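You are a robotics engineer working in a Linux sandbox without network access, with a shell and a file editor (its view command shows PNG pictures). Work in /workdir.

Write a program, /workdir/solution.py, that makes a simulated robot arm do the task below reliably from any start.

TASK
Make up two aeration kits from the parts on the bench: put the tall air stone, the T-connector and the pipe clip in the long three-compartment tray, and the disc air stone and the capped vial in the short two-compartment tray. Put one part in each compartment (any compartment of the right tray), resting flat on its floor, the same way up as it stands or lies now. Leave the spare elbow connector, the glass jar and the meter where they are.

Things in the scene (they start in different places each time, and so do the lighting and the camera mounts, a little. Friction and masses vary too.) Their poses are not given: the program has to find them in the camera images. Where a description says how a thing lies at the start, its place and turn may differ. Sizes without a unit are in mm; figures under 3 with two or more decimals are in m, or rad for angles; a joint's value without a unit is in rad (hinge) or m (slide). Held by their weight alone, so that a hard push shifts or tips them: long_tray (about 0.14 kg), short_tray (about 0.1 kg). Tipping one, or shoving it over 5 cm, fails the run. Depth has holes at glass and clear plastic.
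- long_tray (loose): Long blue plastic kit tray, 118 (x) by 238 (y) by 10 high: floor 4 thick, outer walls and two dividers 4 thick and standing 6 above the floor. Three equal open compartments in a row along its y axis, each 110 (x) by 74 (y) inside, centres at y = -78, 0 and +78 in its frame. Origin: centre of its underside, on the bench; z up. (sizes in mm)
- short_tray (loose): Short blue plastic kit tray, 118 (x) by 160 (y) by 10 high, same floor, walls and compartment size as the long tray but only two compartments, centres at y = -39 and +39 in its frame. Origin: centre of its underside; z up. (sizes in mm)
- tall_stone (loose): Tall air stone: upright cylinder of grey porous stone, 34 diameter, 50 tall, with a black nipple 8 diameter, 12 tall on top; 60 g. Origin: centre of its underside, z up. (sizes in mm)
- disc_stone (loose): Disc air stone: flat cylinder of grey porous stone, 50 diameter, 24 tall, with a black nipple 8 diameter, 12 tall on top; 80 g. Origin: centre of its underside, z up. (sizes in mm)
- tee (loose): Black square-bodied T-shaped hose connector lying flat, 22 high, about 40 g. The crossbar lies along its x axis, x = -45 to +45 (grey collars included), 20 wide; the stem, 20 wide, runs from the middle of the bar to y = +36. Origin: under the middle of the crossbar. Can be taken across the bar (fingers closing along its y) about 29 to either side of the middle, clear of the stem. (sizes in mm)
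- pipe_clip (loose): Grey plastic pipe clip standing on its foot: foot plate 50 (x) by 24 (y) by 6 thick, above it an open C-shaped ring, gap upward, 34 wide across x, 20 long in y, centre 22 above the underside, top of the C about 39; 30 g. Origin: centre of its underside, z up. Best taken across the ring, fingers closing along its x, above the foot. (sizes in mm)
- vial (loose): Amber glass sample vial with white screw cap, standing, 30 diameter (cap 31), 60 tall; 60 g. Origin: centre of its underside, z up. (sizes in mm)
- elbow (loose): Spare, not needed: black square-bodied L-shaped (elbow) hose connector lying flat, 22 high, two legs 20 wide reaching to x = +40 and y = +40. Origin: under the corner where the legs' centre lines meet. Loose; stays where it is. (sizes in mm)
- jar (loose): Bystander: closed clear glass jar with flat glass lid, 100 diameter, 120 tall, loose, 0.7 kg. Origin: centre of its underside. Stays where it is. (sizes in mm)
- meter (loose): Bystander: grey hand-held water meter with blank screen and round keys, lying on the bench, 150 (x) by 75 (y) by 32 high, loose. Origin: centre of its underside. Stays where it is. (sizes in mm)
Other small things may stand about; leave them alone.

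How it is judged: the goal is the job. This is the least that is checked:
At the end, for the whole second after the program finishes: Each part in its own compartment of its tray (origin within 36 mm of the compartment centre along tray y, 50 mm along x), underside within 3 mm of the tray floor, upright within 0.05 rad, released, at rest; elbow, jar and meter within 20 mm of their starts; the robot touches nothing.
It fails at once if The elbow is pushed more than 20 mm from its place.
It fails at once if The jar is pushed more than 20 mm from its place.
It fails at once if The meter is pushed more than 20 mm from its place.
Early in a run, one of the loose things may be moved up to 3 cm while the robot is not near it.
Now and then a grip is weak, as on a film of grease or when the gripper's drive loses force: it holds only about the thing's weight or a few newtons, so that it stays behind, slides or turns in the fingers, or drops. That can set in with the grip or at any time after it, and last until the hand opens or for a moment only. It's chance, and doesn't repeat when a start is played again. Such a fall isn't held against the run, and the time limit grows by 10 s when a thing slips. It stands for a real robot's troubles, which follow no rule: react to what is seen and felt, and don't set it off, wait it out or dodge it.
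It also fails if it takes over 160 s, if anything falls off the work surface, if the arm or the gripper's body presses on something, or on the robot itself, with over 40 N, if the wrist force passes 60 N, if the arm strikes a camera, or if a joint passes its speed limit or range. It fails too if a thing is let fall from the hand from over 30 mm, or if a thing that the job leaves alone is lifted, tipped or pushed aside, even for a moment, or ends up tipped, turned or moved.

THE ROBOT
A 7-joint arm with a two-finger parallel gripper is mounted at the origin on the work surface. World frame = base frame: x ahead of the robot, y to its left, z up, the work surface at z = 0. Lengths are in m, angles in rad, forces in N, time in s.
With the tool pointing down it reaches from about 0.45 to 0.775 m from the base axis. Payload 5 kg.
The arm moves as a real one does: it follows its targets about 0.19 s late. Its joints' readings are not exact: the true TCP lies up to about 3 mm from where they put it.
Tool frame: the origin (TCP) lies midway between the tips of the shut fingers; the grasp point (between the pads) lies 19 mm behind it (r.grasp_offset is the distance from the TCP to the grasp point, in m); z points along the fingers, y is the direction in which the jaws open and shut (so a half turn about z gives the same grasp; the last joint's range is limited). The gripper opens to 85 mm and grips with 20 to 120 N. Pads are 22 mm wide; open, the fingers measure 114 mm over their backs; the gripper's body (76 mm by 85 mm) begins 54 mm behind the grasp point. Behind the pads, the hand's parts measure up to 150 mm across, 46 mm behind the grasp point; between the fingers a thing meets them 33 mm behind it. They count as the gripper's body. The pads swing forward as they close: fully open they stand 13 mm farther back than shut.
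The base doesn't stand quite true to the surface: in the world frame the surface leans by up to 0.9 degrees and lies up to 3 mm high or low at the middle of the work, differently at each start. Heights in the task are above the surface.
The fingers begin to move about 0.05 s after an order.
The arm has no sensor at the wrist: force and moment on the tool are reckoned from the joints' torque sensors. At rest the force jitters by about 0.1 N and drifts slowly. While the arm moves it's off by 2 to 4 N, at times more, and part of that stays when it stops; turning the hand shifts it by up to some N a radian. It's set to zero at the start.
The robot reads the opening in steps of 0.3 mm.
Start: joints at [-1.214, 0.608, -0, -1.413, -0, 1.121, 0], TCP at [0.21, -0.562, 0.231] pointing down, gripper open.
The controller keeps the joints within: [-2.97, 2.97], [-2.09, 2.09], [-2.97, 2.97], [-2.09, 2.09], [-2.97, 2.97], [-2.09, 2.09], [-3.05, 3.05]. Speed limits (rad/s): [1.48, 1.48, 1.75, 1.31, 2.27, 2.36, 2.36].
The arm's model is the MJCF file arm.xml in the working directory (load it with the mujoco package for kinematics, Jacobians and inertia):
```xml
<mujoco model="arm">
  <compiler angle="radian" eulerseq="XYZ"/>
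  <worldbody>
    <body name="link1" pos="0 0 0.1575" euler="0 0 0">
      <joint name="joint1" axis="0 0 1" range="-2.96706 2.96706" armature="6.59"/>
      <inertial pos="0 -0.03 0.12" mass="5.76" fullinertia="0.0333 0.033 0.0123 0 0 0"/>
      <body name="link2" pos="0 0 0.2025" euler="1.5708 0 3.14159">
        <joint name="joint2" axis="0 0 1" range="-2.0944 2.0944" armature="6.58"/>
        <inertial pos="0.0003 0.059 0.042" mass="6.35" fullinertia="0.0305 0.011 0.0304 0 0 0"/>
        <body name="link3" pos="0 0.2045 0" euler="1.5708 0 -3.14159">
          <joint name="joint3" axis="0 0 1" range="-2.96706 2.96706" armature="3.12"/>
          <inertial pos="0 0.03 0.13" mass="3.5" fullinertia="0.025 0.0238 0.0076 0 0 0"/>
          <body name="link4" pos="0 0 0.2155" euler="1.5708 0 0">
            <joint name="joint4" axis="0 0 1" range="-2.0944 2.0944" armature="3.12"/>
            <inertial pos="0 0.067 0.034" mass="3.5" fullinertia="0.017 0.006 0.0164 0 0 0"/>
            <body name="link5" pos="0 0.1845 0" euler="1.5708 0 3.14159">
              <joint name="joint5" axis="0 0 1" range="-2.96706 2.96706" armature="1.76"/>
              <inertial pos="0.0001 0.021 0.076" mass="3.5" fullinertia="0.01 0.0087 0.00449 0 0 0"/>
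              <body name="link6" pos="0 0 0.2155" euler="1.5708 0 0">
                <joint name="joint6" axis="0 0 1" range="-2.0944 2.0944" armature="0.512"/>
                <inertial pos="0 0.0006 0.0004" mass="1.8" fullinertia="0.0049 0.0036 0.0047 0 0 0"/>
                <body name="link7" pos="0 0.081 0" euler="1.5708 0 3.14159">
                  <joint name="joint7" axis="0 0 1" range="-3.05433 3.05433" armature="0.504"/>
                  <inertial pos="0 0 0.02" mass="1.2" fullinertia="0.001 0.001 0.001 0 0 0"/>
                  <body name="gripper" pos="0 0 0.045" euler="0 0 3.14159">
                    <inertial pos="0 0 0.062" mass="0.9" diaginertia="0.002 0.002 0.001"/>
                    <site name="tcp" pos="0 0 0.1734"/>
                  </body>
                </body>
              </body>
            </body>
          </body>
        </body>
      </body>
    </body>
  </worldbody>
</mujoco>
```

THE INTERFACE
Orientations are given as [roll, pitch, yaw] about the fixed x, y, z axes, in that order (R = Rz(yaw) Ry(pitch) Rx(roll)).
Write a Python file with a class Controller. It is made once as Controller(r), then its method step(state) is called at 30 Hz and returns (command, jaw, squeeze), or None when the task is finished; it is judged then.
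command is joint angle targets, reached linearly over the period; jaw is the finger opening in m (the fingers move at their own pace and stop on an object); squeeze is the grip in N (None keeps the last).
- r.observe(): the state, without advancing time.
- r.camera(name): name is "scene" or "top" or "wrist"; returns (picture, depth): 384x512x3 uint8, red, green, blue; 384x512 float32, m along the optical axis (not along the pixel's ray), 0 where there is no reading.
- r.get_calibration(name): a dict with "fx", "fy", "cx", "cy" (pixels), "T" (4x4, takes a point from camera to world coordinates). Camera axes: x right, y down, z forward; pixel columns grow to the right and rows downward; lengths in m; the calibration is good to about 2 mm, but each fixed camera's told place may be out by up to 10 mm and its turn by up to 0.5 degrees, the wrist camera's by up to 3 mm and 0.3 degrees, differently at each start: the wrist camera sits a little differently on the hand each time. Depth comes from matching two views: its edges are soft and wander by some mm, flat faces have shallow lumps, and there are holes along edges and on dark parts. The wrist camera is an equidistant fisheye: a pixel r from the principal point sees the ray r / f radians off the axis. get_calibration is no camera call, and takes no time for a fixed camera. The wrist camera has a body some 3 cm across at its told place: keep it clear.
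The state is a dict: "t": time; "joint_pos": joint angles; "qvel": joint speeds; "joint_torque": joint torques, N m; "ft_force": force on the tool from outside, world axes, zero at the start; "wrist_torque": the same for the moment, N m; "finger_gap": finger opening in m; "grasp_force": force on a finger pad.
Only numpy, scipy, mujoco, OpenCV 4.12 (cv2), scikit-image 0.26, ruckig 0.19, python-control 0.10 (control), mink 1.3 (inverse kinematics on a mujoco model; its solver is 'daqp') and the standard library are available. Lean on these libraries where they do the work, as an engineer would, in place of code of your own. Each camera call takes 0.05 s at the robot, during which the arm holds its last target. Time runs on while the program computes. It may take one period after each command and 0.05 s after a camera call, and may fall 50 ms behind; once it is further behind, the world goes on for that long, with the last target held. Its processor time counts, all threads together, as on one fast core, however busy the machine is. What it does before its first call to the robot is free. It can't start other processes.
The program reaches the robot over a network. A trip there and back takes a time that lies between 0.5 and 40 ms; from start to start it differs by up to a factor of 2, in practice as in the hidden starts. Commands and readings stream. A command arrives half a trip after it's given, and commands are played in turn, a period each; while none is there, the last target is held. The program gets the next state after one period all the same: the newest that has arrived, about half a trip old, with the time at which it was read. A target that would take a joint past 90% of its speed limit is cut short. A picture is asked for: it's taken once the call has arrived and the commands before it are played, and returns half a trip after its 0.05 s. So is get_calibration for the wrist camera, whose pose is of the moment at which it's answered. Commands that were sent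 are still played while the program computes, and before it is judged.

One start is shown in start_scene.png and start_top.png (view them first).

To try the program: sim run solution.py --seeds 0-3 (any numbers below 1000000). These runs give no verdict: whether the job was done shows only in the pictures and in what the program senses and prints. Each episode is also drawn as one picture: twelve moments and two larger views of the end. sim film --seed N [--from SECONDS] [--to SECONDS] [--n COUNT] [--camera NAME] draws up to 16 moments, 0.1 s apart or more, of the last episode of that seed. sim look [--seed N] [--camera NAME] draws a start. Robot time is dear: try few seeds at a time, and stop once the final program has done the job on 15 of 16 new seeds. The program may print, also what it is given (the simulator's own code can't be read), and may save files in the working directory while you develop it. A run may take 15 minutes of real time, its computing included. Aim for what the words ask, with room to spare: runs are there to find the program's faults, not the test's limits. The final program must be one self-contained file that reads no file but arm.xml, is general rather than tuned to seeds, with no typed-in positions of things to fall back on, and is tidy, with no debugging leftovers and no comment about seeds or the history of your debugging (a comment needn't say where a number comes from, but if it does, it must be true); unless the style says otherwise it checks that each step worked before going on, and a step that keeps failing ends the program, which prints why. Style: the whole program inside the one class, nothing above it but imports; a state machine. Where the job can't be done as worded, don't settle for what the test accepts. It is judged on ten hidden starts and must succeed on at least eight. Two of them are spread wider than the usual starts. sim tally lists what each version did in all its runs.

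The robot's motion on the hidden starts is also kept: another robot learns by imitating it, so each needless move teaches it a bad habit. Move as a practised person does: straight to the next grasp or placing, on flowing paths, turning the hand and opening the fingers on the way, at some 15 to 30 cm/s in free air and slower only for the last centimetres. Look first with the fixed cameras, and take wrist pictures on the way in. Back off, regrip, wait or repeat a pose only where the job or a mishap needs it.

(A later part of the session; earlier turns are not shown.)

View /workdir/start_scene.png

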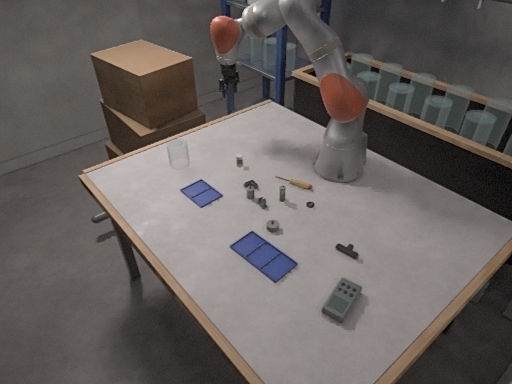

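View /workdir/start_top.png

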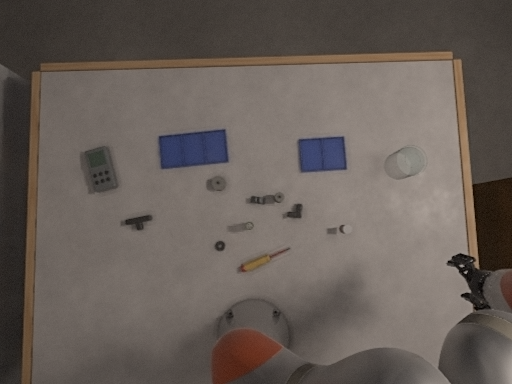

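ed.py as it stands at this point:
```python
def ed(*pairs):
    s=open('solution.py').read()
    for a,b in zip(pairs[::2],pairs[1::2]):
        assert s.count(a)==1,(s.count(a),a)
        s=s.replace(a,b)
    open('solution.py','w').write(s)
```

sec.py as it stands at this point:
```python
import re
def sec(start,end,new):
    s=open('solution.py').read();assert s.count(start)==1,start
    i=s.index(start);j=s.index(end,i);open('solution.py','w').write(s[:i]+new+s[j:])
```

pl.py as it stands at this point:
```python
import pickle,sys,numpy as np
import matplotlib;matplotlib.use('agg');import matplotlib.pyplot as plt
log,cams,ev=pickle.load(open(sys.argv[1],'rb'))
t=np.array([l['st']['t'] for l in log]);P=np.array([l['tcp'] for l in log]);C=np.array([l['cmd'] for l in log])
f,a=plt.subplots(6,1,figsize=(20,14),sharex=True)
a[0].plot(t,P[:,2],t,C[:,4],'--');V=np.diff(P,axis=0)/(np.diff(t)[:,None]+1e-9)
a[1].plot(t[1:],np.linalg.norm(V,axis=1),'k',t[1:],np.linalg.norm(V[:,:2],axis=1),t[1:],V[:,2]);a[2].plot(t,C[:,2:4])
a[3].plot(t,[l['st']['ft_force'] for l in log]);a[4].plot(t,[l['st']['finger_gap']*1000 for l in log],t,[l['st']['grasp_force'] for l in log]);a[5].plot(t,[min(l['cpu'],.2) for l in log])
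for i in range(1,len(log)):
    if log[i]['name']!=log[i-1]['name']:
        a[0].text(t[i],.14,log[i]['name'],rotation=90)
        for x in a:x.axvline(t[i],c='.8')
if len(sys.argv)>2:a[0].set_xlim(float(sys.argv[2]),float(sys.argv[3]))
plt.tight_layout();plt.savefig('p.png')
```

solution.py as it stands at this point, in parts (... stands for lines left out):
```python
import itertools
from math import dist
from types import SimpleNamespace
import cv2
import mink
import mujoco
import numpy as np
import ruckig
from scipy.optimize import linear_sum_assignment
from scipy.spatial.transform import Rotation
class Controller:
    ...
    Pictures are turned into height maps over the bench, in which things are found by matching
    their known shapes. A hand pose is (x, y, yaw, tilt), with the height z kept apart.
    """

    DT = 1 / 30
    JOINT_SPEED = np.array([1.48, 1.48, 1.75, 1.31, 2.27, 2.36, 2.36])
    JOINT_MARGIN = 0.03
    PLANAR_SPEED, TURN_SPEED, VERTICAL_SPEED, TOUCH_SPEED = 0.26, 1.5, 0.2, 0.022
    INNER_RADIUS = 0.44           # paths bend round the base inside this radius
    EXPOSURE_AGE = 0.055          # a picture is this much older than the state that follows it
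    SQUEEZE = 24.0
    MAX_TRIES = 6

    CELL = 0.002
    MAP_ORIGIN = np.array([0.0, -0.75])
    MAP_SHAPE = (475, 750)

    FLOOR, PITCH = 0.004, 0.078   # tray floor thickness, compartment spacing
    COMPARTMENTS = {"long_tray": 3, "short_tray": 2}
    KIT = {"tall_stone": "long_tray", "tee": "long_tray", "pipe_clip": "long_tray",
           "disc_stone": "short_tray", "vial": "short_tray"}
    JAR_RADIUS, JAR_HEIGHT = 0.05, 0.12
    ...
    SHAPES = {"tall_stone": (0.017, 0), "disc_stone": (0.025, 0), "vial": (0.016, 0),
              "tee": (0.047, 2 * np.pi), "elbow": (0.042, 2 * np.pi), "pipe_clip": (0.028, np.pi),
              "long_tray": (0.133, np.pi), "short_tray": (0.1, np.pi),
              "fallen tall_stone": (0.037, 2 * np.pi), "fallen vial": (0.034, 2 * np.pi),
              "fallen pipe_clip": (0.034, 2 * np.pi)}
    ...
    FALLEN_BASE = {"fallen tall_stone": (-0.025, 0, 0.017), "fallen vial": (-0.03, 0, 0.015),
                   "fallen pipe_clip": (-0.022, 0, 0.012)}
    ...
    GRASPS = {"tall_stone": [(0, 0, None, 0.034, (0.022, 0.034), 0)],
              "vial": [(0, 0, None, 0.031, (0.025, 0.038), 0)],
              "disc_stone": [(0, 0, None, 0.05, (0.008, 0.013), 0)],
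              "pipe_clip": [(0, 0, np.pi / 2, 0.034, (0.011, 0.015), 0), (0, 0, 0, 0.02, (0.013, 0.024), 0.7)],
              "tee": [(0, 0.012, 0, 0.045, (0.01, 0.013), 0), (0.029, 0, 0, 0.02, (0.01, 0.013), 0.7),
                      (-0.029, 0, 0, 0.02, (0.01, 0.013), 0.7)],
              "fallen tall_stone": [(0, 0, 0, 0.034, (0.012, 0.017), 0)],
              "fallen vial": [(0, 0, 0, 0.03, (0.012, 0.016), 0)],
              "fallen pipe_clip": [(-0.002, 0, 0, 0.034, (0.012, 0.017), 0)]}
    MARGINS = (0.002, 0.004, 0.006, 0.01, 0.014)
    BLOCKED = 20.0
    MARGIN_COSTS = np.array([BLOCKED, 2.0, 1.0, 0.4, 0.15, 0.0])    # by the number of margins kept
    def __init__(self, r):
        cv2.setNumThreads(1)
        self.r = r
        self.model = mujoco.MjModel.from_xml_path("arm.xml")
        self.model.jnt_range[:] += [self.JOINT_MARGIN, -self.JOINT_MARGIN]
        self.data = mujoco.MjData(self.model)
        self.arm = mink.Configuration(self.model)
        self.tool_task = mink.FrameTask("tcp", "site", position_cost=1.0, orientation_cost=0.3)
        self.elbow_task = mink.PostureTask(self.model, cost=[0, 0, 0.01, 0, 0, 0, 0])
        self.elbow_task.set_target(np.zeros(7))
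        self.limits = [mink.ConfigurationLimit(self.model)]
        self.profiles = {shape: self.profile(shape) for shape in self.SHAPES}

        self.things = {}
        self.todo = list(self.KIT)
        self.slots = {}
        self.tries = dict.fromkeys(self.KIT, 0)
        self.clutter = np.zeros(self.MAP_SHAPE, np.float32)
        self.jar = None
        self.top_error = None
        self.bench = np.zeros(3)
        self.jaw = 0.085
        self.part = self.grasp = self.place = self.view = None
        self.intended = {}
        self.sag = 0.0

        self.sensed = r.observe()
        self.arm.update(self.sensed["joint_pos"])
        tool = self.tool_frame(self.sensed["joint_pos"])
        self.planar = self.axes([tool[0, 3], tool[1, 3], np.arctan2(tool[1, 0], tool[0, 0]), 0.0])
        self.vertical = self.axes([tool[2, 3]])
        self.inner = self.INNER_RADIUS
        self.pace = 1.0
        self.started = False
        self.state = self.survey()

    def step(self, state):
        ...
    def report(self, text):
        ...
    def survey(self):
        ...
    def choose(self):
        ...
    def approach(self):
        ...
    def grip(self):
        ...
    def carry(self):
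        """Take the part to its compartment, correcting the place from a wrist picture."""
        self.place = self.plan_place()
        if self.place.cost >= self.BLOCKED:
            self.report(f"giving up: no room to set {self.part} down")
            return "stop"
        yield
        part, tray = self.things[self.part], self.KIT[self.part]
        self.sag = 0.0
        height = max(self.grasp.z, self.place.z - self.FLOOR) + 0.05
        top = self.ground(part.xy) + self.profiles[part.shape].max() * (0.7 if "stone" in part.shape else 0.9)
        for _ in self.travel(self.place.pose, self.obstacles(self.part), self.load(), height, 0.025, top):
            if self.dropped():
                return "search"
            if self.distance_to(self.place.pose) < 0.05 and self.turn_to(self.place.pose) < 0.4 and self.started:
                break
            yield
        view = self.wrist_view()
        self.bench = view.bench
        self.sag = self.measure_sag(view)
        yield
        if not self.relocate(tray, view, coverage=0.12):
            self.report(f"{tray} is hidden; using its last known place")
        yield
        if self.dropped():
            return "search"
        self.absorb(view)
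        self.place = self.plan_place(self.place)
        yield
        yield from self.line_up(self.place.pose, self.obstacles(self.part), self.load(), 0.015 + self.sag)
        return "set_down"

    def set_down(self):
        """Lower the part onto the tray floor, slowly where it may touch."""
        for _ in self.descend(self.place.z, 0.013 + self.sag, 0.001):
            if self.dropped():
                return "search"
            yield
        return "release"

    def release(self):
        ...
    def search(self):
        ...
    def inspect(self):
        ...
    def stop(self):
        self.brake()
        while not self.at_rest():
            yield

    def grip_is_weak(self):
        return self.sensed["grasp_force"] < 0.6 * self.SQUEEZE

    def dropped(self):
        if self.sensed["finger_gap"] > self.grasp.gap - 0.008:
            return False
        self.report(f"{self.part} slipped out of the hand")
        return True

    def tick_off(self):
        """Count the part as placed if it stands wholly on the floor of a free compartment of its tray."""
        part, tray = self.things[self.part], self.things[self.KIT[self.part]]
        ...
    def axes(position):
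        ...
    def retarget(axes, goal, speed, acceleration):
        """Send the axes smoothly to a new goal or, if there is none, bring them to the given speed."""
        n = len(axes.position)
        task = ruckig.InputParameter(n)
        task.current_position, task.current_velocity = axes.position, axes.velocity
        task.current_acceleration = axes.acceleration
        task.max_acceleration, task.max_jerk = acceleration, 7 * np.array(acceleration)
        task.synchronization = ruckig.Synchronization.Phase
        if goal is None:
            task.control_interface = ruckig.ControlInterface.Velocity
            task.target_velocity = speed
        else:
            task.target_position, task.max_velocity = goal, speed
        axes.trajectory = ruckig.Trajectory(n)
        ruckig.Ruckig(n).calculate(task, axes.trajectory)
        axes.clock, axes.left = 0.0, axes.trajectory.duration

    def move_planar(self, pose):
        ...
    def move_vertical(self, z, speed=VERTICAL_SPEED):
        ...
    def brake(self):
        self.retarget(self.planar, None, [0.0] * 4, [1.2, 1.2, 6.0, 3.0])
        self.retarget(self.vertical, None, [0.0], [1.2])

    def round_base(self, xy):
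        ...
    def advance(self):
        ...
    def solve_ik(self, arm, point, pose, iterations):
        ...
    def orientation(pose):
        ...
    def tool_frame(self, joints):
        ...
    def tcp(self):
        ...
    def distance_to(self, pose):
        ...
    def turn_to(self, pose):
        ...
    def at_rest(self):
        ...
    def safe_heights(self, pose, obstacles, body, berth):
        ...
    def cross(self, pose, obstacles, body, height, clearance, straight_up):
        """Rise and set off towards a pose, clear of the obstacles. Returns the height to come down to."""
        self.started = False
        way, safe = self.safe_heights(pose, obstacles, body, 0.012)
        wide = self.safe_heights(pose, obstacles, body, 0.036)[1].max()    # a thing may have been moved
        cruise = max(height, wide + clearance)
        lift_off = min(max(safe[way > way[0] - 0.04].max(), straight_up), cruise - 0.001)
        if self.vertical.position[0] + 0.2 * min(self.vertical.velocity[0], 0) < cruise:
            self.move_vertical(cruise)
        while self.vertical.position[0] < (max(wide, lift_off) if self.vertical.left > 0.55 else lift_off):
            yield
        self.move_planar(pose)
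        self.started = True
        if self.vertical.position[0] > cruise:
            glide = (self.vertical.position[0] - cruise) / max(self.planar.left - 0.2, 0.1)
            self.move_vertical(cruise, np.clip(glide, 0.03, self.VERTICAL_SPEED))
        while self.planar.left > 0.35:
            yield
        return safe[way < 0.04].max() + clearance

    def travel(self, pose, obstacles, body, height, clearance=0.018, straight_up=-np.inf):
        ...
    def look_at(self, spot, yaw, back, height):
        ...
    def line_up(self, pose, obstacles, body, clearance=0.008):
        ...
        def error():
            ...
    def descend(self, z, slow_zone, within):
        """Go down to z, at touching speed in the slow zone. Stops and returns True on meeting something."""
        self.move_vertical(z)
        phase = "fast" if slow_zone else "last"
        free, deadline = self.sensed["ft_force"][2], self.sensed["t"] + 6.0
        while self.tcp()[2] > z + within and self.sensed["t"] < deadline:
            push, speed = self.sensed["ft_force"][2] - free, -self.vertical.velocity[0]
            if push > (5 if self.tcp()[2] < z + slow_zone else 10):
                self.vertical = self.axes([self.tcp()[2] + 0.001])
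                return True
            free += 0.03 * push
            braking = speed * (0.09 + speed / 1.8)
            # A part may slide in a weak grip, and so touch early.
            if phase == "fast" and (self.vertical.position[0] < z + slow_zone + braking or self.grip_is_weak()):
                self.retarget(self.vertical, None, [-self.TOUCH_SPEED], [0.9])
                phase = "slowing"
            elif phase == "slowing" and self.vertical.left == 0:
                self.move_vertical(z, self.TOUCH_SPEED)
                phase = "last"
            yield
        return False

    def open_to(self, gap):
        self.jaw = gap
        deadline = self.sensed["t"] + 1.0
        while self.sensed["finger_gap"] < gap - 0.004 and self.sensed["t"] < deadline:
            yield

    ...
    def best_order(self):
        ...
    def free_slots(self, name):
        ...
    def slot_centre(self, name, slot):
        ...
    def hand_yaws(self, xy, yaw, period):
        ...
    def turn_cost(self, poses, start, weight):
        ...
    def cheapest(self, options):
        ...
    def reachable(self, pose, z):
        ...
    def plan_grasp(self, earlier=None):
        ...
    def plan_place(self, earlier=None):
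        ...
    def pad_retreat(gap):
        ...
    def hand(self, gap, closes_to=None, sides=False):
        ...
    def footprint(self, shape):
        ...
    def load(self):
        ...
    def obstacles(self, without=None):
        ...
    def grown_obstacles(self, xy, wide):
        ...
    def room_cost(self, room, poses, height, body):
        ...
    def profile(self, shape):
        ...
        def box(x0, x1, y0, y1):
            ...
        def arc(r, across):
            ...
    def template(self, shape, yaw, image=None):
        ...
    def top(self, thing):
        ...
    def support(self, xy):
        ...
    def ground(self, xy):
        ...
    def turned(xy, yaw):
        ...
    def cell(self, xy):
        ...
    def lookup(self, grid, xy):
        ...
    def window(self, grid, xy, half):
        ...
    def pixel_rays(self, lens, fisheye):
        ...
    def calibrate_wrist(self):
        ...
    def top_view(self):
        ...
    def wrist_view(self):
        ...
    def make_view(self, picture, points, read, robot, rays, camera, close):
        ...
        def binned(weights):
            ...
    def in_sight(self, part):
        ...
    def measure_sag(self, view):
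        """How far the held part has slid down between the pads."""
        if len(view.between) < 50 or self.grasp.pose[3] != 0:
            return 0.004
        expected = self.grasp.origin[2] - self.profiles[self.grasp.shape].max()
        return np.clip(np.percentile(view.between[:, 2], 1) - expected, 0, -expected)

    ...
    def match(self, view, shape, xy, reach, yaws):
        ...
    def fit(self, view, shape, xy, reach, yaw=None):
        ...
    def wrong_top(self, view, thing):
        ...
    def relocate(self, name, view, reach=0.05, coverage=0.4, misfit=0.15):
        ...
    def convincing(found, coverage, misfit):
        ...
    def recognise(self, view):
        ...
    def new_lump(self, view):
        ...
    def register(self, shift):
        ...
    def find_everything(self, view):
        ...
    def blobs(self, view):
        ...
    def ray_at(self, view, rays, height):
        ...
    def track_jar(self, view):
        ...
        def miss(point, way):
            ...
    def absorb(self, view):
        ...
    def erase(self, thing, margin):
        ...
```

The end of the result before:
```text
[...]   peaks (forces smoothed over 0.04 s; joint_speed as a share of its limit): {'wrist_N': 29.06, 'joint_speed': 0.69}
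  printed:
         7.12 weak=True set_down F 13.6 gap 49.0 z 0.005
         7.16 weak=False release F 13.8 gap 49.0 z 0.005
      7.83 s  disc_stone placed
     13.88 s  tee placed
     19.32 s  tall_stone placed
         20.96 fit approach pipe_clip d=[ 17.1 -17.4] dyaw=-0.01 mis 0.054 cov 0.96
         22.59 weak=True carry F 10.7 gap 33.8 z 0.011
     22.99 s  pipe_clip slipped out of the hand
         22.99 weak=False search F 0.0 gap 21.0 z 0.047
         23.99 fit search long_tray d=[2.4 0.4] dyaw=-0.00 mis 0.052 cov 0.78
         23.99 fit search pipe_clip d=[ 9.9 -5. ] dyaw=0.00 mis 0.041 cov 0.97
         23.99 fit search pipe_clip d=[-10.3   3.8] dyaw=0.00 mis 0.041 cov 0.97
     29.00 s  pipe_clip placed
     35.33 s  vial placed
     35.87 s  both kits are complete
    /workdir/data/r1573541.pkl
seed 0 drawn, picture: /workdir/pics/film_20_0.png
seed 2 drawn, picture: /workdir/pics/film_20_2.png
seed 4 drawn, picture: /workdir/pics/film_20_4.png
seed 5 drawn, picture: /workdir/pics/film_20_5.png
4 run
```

```bash
cd /workdir; sed -i 's/rotation=90)/rotation=90,clip_on=True)/' pl.py; python pl.py data/r1572105.pkl; cat > pk.py <<'E'
import pickle,sys,numpy as np
for f in sys.argv[1:]:
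    log=pickle.load(open(f,'rb'))[0];F=np.array([l['st']['ft_force'][2] for l in log]);k=F.argmax();print(f)
    for l in log[k-12:k+6]: print('%.2f %-9s z %.1f cmd %.1f Fz %.1f grip %.1f gap %.1f'%(l['st']['t'],l['name'],l['tcp'][2]*1e3,l['cmd'][4]*1e3,l['st']['ft_force'][2],l['st']['grasp_force'],l['st']['finger_gap']*1e3))
E
python pk.py data/r1572105.pkl data/r1573117.pkl
```

View /workdir/p.png

```text
data/r1572105.pkl
7.08 set_down  z 49.6 cmd 17.4 Fz 0.1 grip 25.0 gap 48.6
7.11 set_down  z 44.1 cmd 16.3 Fz -0.7 grip 25.0 gap 48.6
7.14 set_down  z 39.0 cmd 15.5 Fz -1.2 grip 25.0 gap 48.6
7.17 set_down  z 34.4 cmd 15.4 Fz -1.6 grip 25.0 gap 48.6
7.21 set_down  z 30.3 cmd 14.7 Fz -2.2 grip 25.0 gap 48.6
7.24 set_down  z 26.9 cmd 14.2 Fz -2.6 grip 25.0 gap 48.6
7.28 set_down  z 24.1 cmd 14.2 Fz -1.4 grip 25.0 gap 48.6
7.31 set_down  z 21.7 cmd 14.7 Fz -1.6 grip 25.0 gap 48.6
7.34 set_down  z 19.9 cmd 15.3 Fz -1.2 grip 25.0 gap 48.6
7.38 set_down  z 18.5 cmd 16.0 Fz -0.5 grip 25.0 gap 48.6
7.41 release   z 17.5 cmd 16.5 Fz 42.0 grip 28.5 gap 48.6
7.44 release   z 17.3 cmd 16.7 Fz 51.5 grip 29.4 gap 48.6
7.47 release   z 17.2 cmd 16.7 Fz 60.3 grip 30.3 gap 48.6
7.51 release   z 17.1 cmd 16.7 Fz 2.7 grip 0.4 gap 50.0
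7.54 release   z 16.5 cmd 16.7 Fz -0.0 grip 0.0 gap 54.5
7.58 release   z 16.3 cmd 16.7 Fz 0.1 grip 0.0 gap 59.3
7.61 release   z 16.2 cmd 17.0 Fz 0.3 grip 0.0 gap 61.8
7.64 release   z 16.3 cmd 17.7 Fz 0.2 grip 0.0 gap 62.1
data/r1573117.pkl
7.92 set_down  z 24.1 cmd 18.3 Fz 0.7 grip 26.1 gap 48.6
7.95 set_down  z 23.2 cmd 17.6 Fz 0.6 grip 26.1 gap 48.6
7.98 set_down  z 22.5 cmd 16.8 Fz 0.5 grip 26.1 gap 48.6
8.02 set_down  z 21.7 cmd 16.1 Fz 0.7 grip 26.1 gap 48.6
8.05 set_down  z 21.0 cmd 15.4 Fz 0.1 grip 26.1 gap 48.6
8.08 set_down  z 20.2 cmd 14.7 Fz 0.2 grip 26.1 gap 48.6
8.12 set_down  z 19.5 cmd 14.1 Fz 0.0 grip 26.1 gap 48.6
8.15 set_down  z 18.8 cmd 13.9 Fz 0.2 grip 26.1 gap 48.6
8.18 set_down  z 18.0 cmd 13.9 Fz 0.3 grip 26.1 gap 48.6
8.22 set_down  z 17.3 cmd 13.9 Fz 0.1 grip 26.1 gap 48.6
8.25 release   z 16.7 cmd 17.7 Fz 29.4 grip 28.5 gap 48.6
8.28 release   z 16.6 cmd 17.7 Fz 43.0 grip 29.6 gap 48.6
8.32 release   z 16.4 cmd 17.7 Fz 53.1 grip 30.5 gap 48.6
8.35 release   z 16.3 cmd 17.7 Fz 5.2 grip 0.9 gap 50.0
8.38 release   z 15.8 cmd 17.7 Fz 0.2 grip 0.0 gap 54.5
8.42 release   z 15.8 cmd 17.8 Fz 0.5 grip 0.0 gap 59.3
8.45 release   z 16.1 cmd 18.0 Fz 0.3 grip 0.0 gap 61.8
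8.48 release   z 16.5 cmd 18.8 Fz 0.6 grip 0.0 gap 62.1
```

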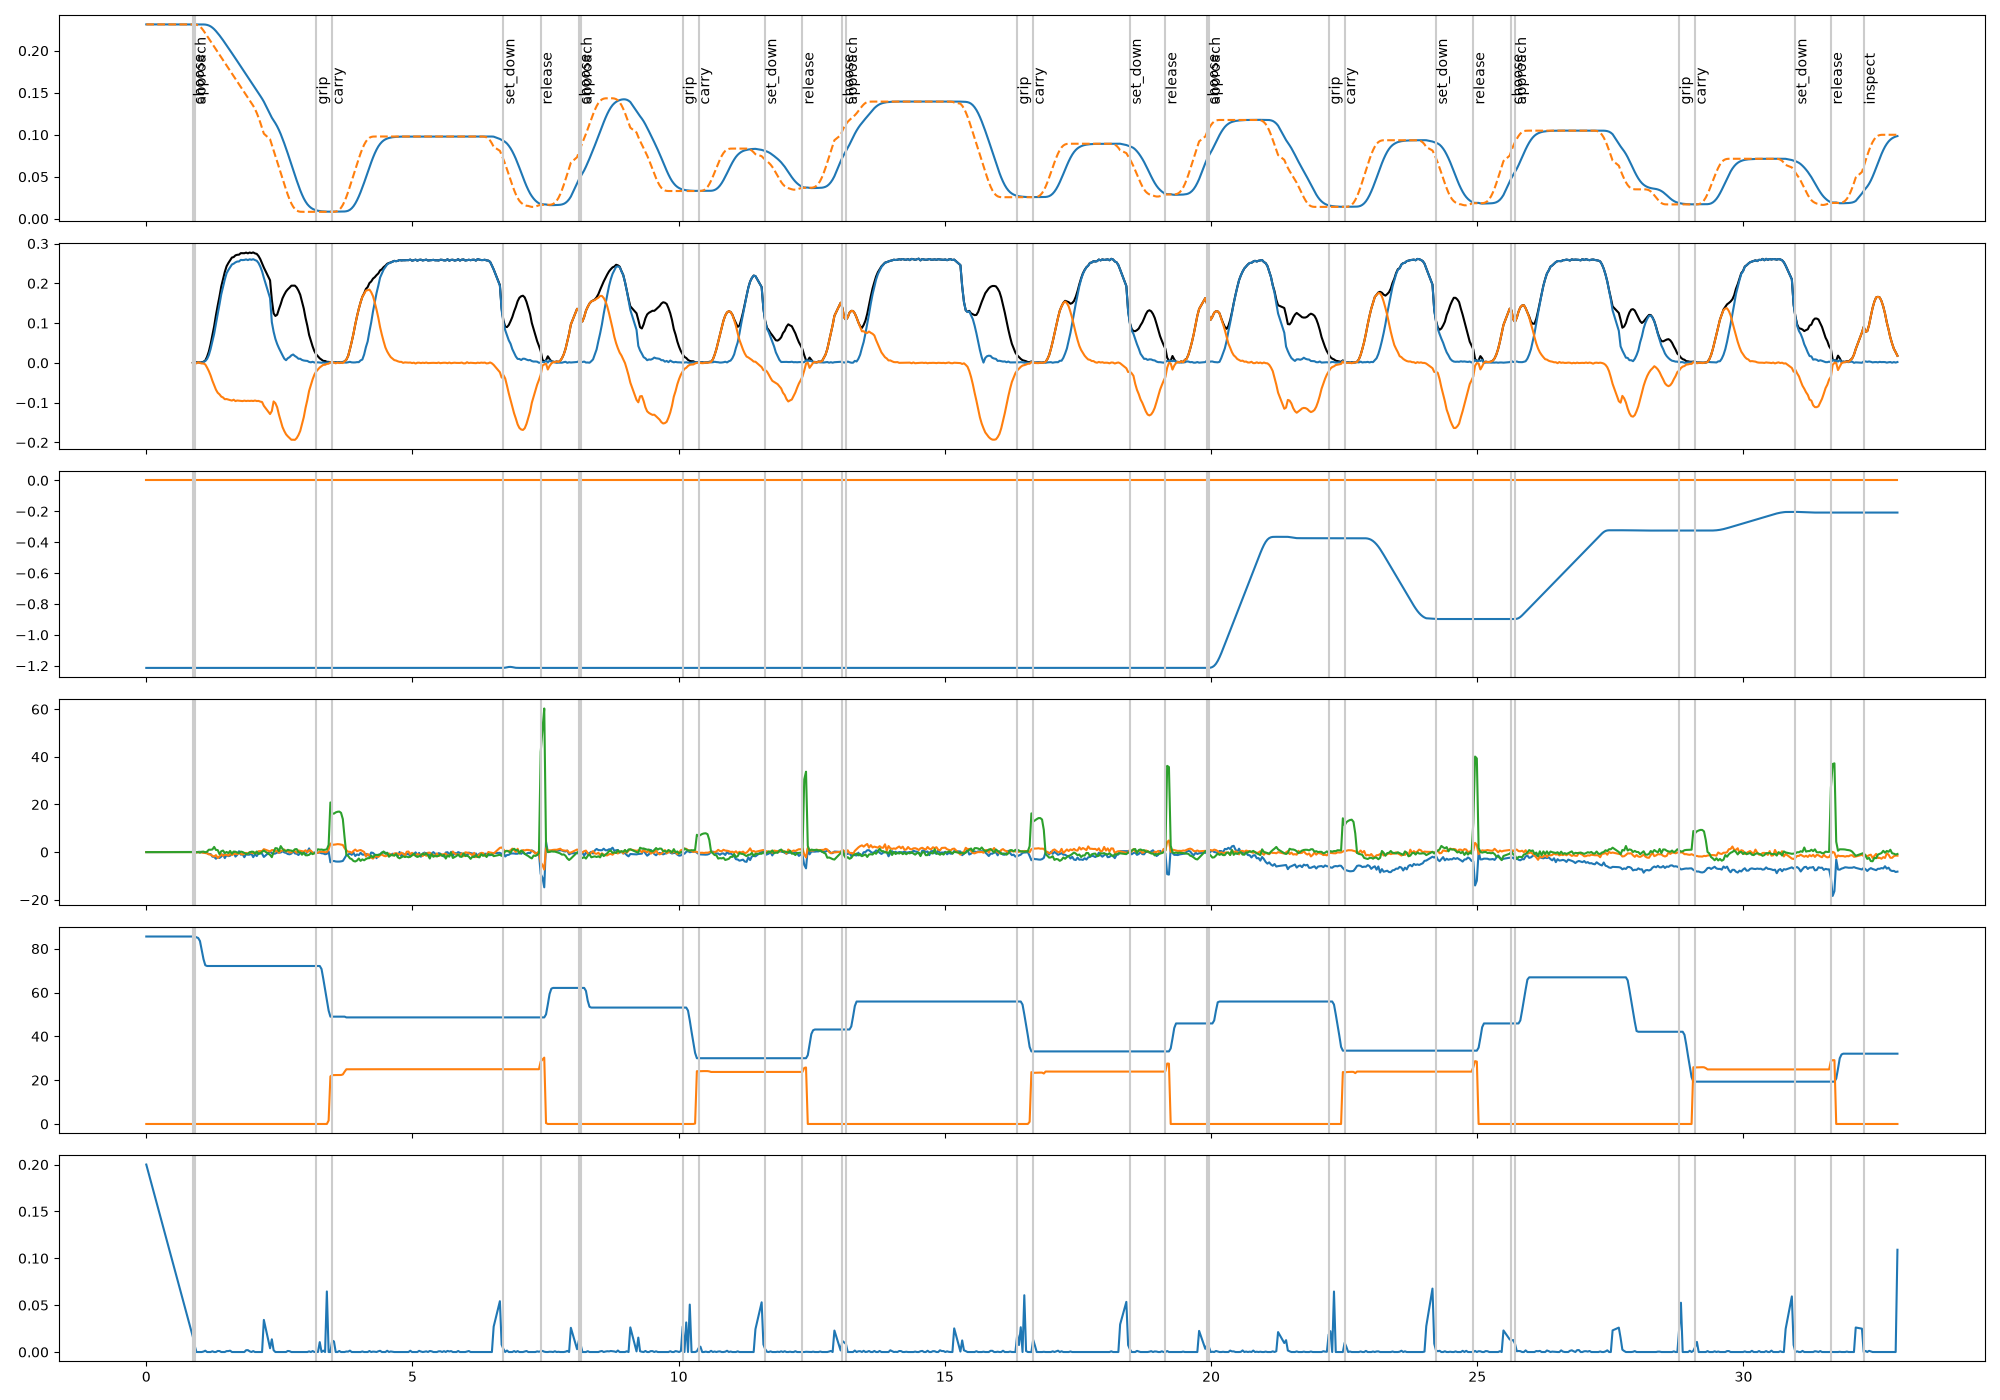

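```bash
cd /workdir; python - <<'E'
import pickle
for f,t0 in(('data/r1573117.pkl',24.63),('data/r1573541.pkl',22.59),('data/r1573117.pkl',3.9)):
    log=pickle.load(open(f,'rb'))[0];print(f)
    for l in log:
        if t0-.25<l['st']['t']<t0+.35: print('%.2f %-9s z %.1f Fz %.1f grip %.1f gap %.1f'%(l['st']['t'],l['name'],l['tcp'][2]*1e3,l['st']['ft_force'][2],l['st']['grasp_force'],l['st']['finger_gap']*1e3))
E
python - <<'E'
from ed import ed
from sec import sec
ed('0.2, 0.022','0.2, 0.015','SQUEEZE = 24.0','SQUEEZE = 22.0',
'''        while self.planar.left > 0.35:
            yield
        return safe[way < 0.04].max() + clearance''','''        while self.planar.left > 0.5:
            yield
        return safe[way < 0.06].max() + clearance''',
'''        self.sag = 0.0
        height =''','''        height =''',
'''        self.sag = self.measure_sag(view)
''','''        self.sag, self.loosened = self.measure_sag(view), False
''','        self.sag = 0.0\n','        self.sag, self.loosened = 0.0, False\n',
'''        for _ in self.descend(self.place.z, 0.013 + self.sag, 0.001):
            if self.dropped():
                return "search"
''','''        for _ in self.descend(self.place.z + max(self.sag - 0.001, 0.0005), 0.012, 0.001):
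            if self.dropped():
                return "search"
            if self.loosened and not self.grip_is_weak():    # it may have slid, and would then touch early
                self.sag, self.loosened = self.measure_sag(self.wrist_view()), False
                return "set_down"
''',
'''    def dropped(self):
''','''    def dropped(self):
        """Watch the grip on the way. Notes a spell of weakness, and tells whether the part is gone."""
        self.loosened |= self.grip_is_weak()
''',
'self.load(), 0.015 + self.sag)','self.load(), 0.018 + self.sag)',
'''        if len(view.between) < 50 or self.grasp.pose[3] != 0:
            return 0.004''','''        if len(view.between) < 50 or self.grasp.pose[3] != 0:
            return 0.002''')
sec('''        self.move_vertical(z)
        phase''','    def open_to','''        slow = self.vertical.position[0] < z + slow_zone - 0.002
        if slow and self.vertical.velocity[0] > -2 * self.TOUCH_SPEED:
            self.move_vertical(z, self.TOUCH_SPEED)
        else:
            self.move_vertical(z + slow_zone)
            slow = False
        free, deadline = self.sensed["ft_force"][2], self.sensed["t"] + 5.0
        while self.tcp()[2] > z + within and self.sensed["t"] < deadline:
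            push = self.sensed["ft_force"][2] - free
            if push > (6 if slow else 10):
                self.vertical = self.axes([self.tcp()[2] + 0.001])
                return True
            free += 0.03 * push
            if not slow and self.vertical.left < self.DT:
                self.move_vertical(z, self.TOUCH_SPEED)
                slow = True
            yield
        return False

''')
ed('''        """Send the axes smoothly to a new goal or, if there is none, bring them to the given speed."""''','''        """Send the axes smoothly to a new goal, or to a halt if there is none."""''',
'''            task.target_velocity = speed
''','','None, [0.0] * 4, [1.2','None, None, [1.2','None, [0.0], [1.2]','None, None, [1.2]')
E
```

```text
data/r1573117.pkl
24.40 grip      z 11.4 Fz 11.4 grip 24.8 gap 33.5
24.43 carry     z 11.4 Fz 9.8 grip 24.5 gap 33.5
24.47 carry     z 11.4 Fz 10.9 grip 24.6 gap 33.5
24.50 carry     z 11.4 Fz 11.4 grip 24.7 gap 33.5
24.53 carry     z 11.4 Fz 11.8 grip 24.7 gap 33.5
24.57 carry     z 11.4 Fz 3.5 grip 24.5 gap 33.5
24.60 carry     z 11.3 Fz 3.8 grip 24.5 gap 33.5
24.63 carry     z 11.3 Fz 1.1 grip 11.6 gap 33.8
24.67 carry     z 11.4 Fz 0.7 grip 7.9 gap 33.8
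24.70 carry     z 11.8 Fz 0.4 grip 7.0 gap 33.8
24.73 carry     z 12.5 Fz -0.6 grip 6.7 gap 33.8
24.77 carry     z 13.6 Fz -1.7 grip 6.6 gap 33.8
24.80 carry     z 15.4 Fz -3.1 grip 6.6 gap 33.8
24.83 carry     z 17.9 Fz -2.9 grip 6.6 gap 33.8
24.87 carry     z 21.1 Fz -3.0 grip 6.6 gap 33.8
24.90 carry     z 25.0 Fz -3.5 grip 6.6 gap 33.8
24.93 carry     z 29.5 Fz -1.6 grip 6.6 gap 33.8
24.97 carry     z 34.6 Fz -2.1 grip 6.6 gap 33.8
data/r1573541.pkl
22.36 grip      z 10.6 Fz 14.9 grip 24.8 gap 33.5
22.39 carry     z 10.6 Fz 15.3 grip 24.9 gap 33.5
22.43 carry     z 10.6 Fz 16.7 grip 25.0 gap 33.5
22.46 carry     z 10.6 Fz 17.4 grip 25.1 gap 33.5
22.49 carry     z 10.6 Fz 17.9 grip 25.1 gap 33.5
22.52 carry     z 10.5 Fz 3.7 grip 24.7 gap 33.5
22.56 carry     z 10.5 Fz 3.5 grip 24.7 gap 33.5
22.59 carry     z 10.5 Fz 1.1 grip 10.7 gap 33.8
22.62 carry     z 10.7 Fz 0.6 grip 4.4 gap 33.8
22.66 carry     z 11.1 Fz -0.2 grip 3.0 gap 33.8
22.69 carry     z 11.9 Fz -1.1 grip 2.7 gap 33.8
22.73 carry     z 13.2 Fz -1.7 grip 2.5 gap 33.8
22.76 carry     z 15.2 Fz -1.9 grip 2.4 gap 33.8
22.79 carry     z 17.8 Fz -1.5 grip 2.2 gap 33.8
22.82 carry     z 21.2 Fz -3.5 grip 1.9 gap 33.8
22.86 carry     z 25.3 Fz -3.6 grip 1.7 gap 33.8
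22.89 carry     z 30.0 Fz -1.9 grip 1.3 gap 33.8
22.93 carry     z 35.2 Fz -2.1 grip 0.0 gap 31.7
data/r1573117.pkl
3.66 carry     z 13.5 Fz 13.9 grip 22.7 gap 49.0
3.69 carry     z 13.6 Fz 14.2 grip 22.7 gap 49.0
3.73 carry     z 13.6 Fz 14.6 grip 22.7 gap 49.0
3.76 carry     z 13.5 Fz 14.8 grip 22.8 gap 49.0
3.79 carry     z 13.6 Fz 14.9 grip 22.8 gap 49.0
3.83 carry     z 13.6 Fz 14.5 grip 22.8 gap 49.0
3.86 carry     z 13.6 Fz 0.6 grip 26.5 gap 48.6
3.89 carry     z 13.6 Fz -0.2 grip 25.8 gap 48.6
3.92 carry     z 13.8 Fz -0.8 grip 21.6 gap 49.0
3.96 carry     z 14.5 Fz -0.9 grip 7.2 gap 49.7
3.99 carry     z 15.6 Fz -1.8 grip 4.4 gap 49.7
4.03 carry     z 17.4 Fz -2.8 grip 26.1 gap 48.6
4.06 carry     z 19.8 Fz -2.8 grip 26.1 gap 48.6
4.09 carry     z 23.1 Fz -2.7 grip 26.1 gap 48.6
4.12 carry     z 27.0 Fz -2.1 grip 26.1 gap 48.6
4.16 carry     z 31.5 Fz -3.0 grip 26.1 gap 48.6
4.19 carry     z 36.6 Fz -3.3 grip 26.1 gap 48.6
4.22 carry     z 42.1 Fz -2.2 grip 26.1 gap 48.6
```

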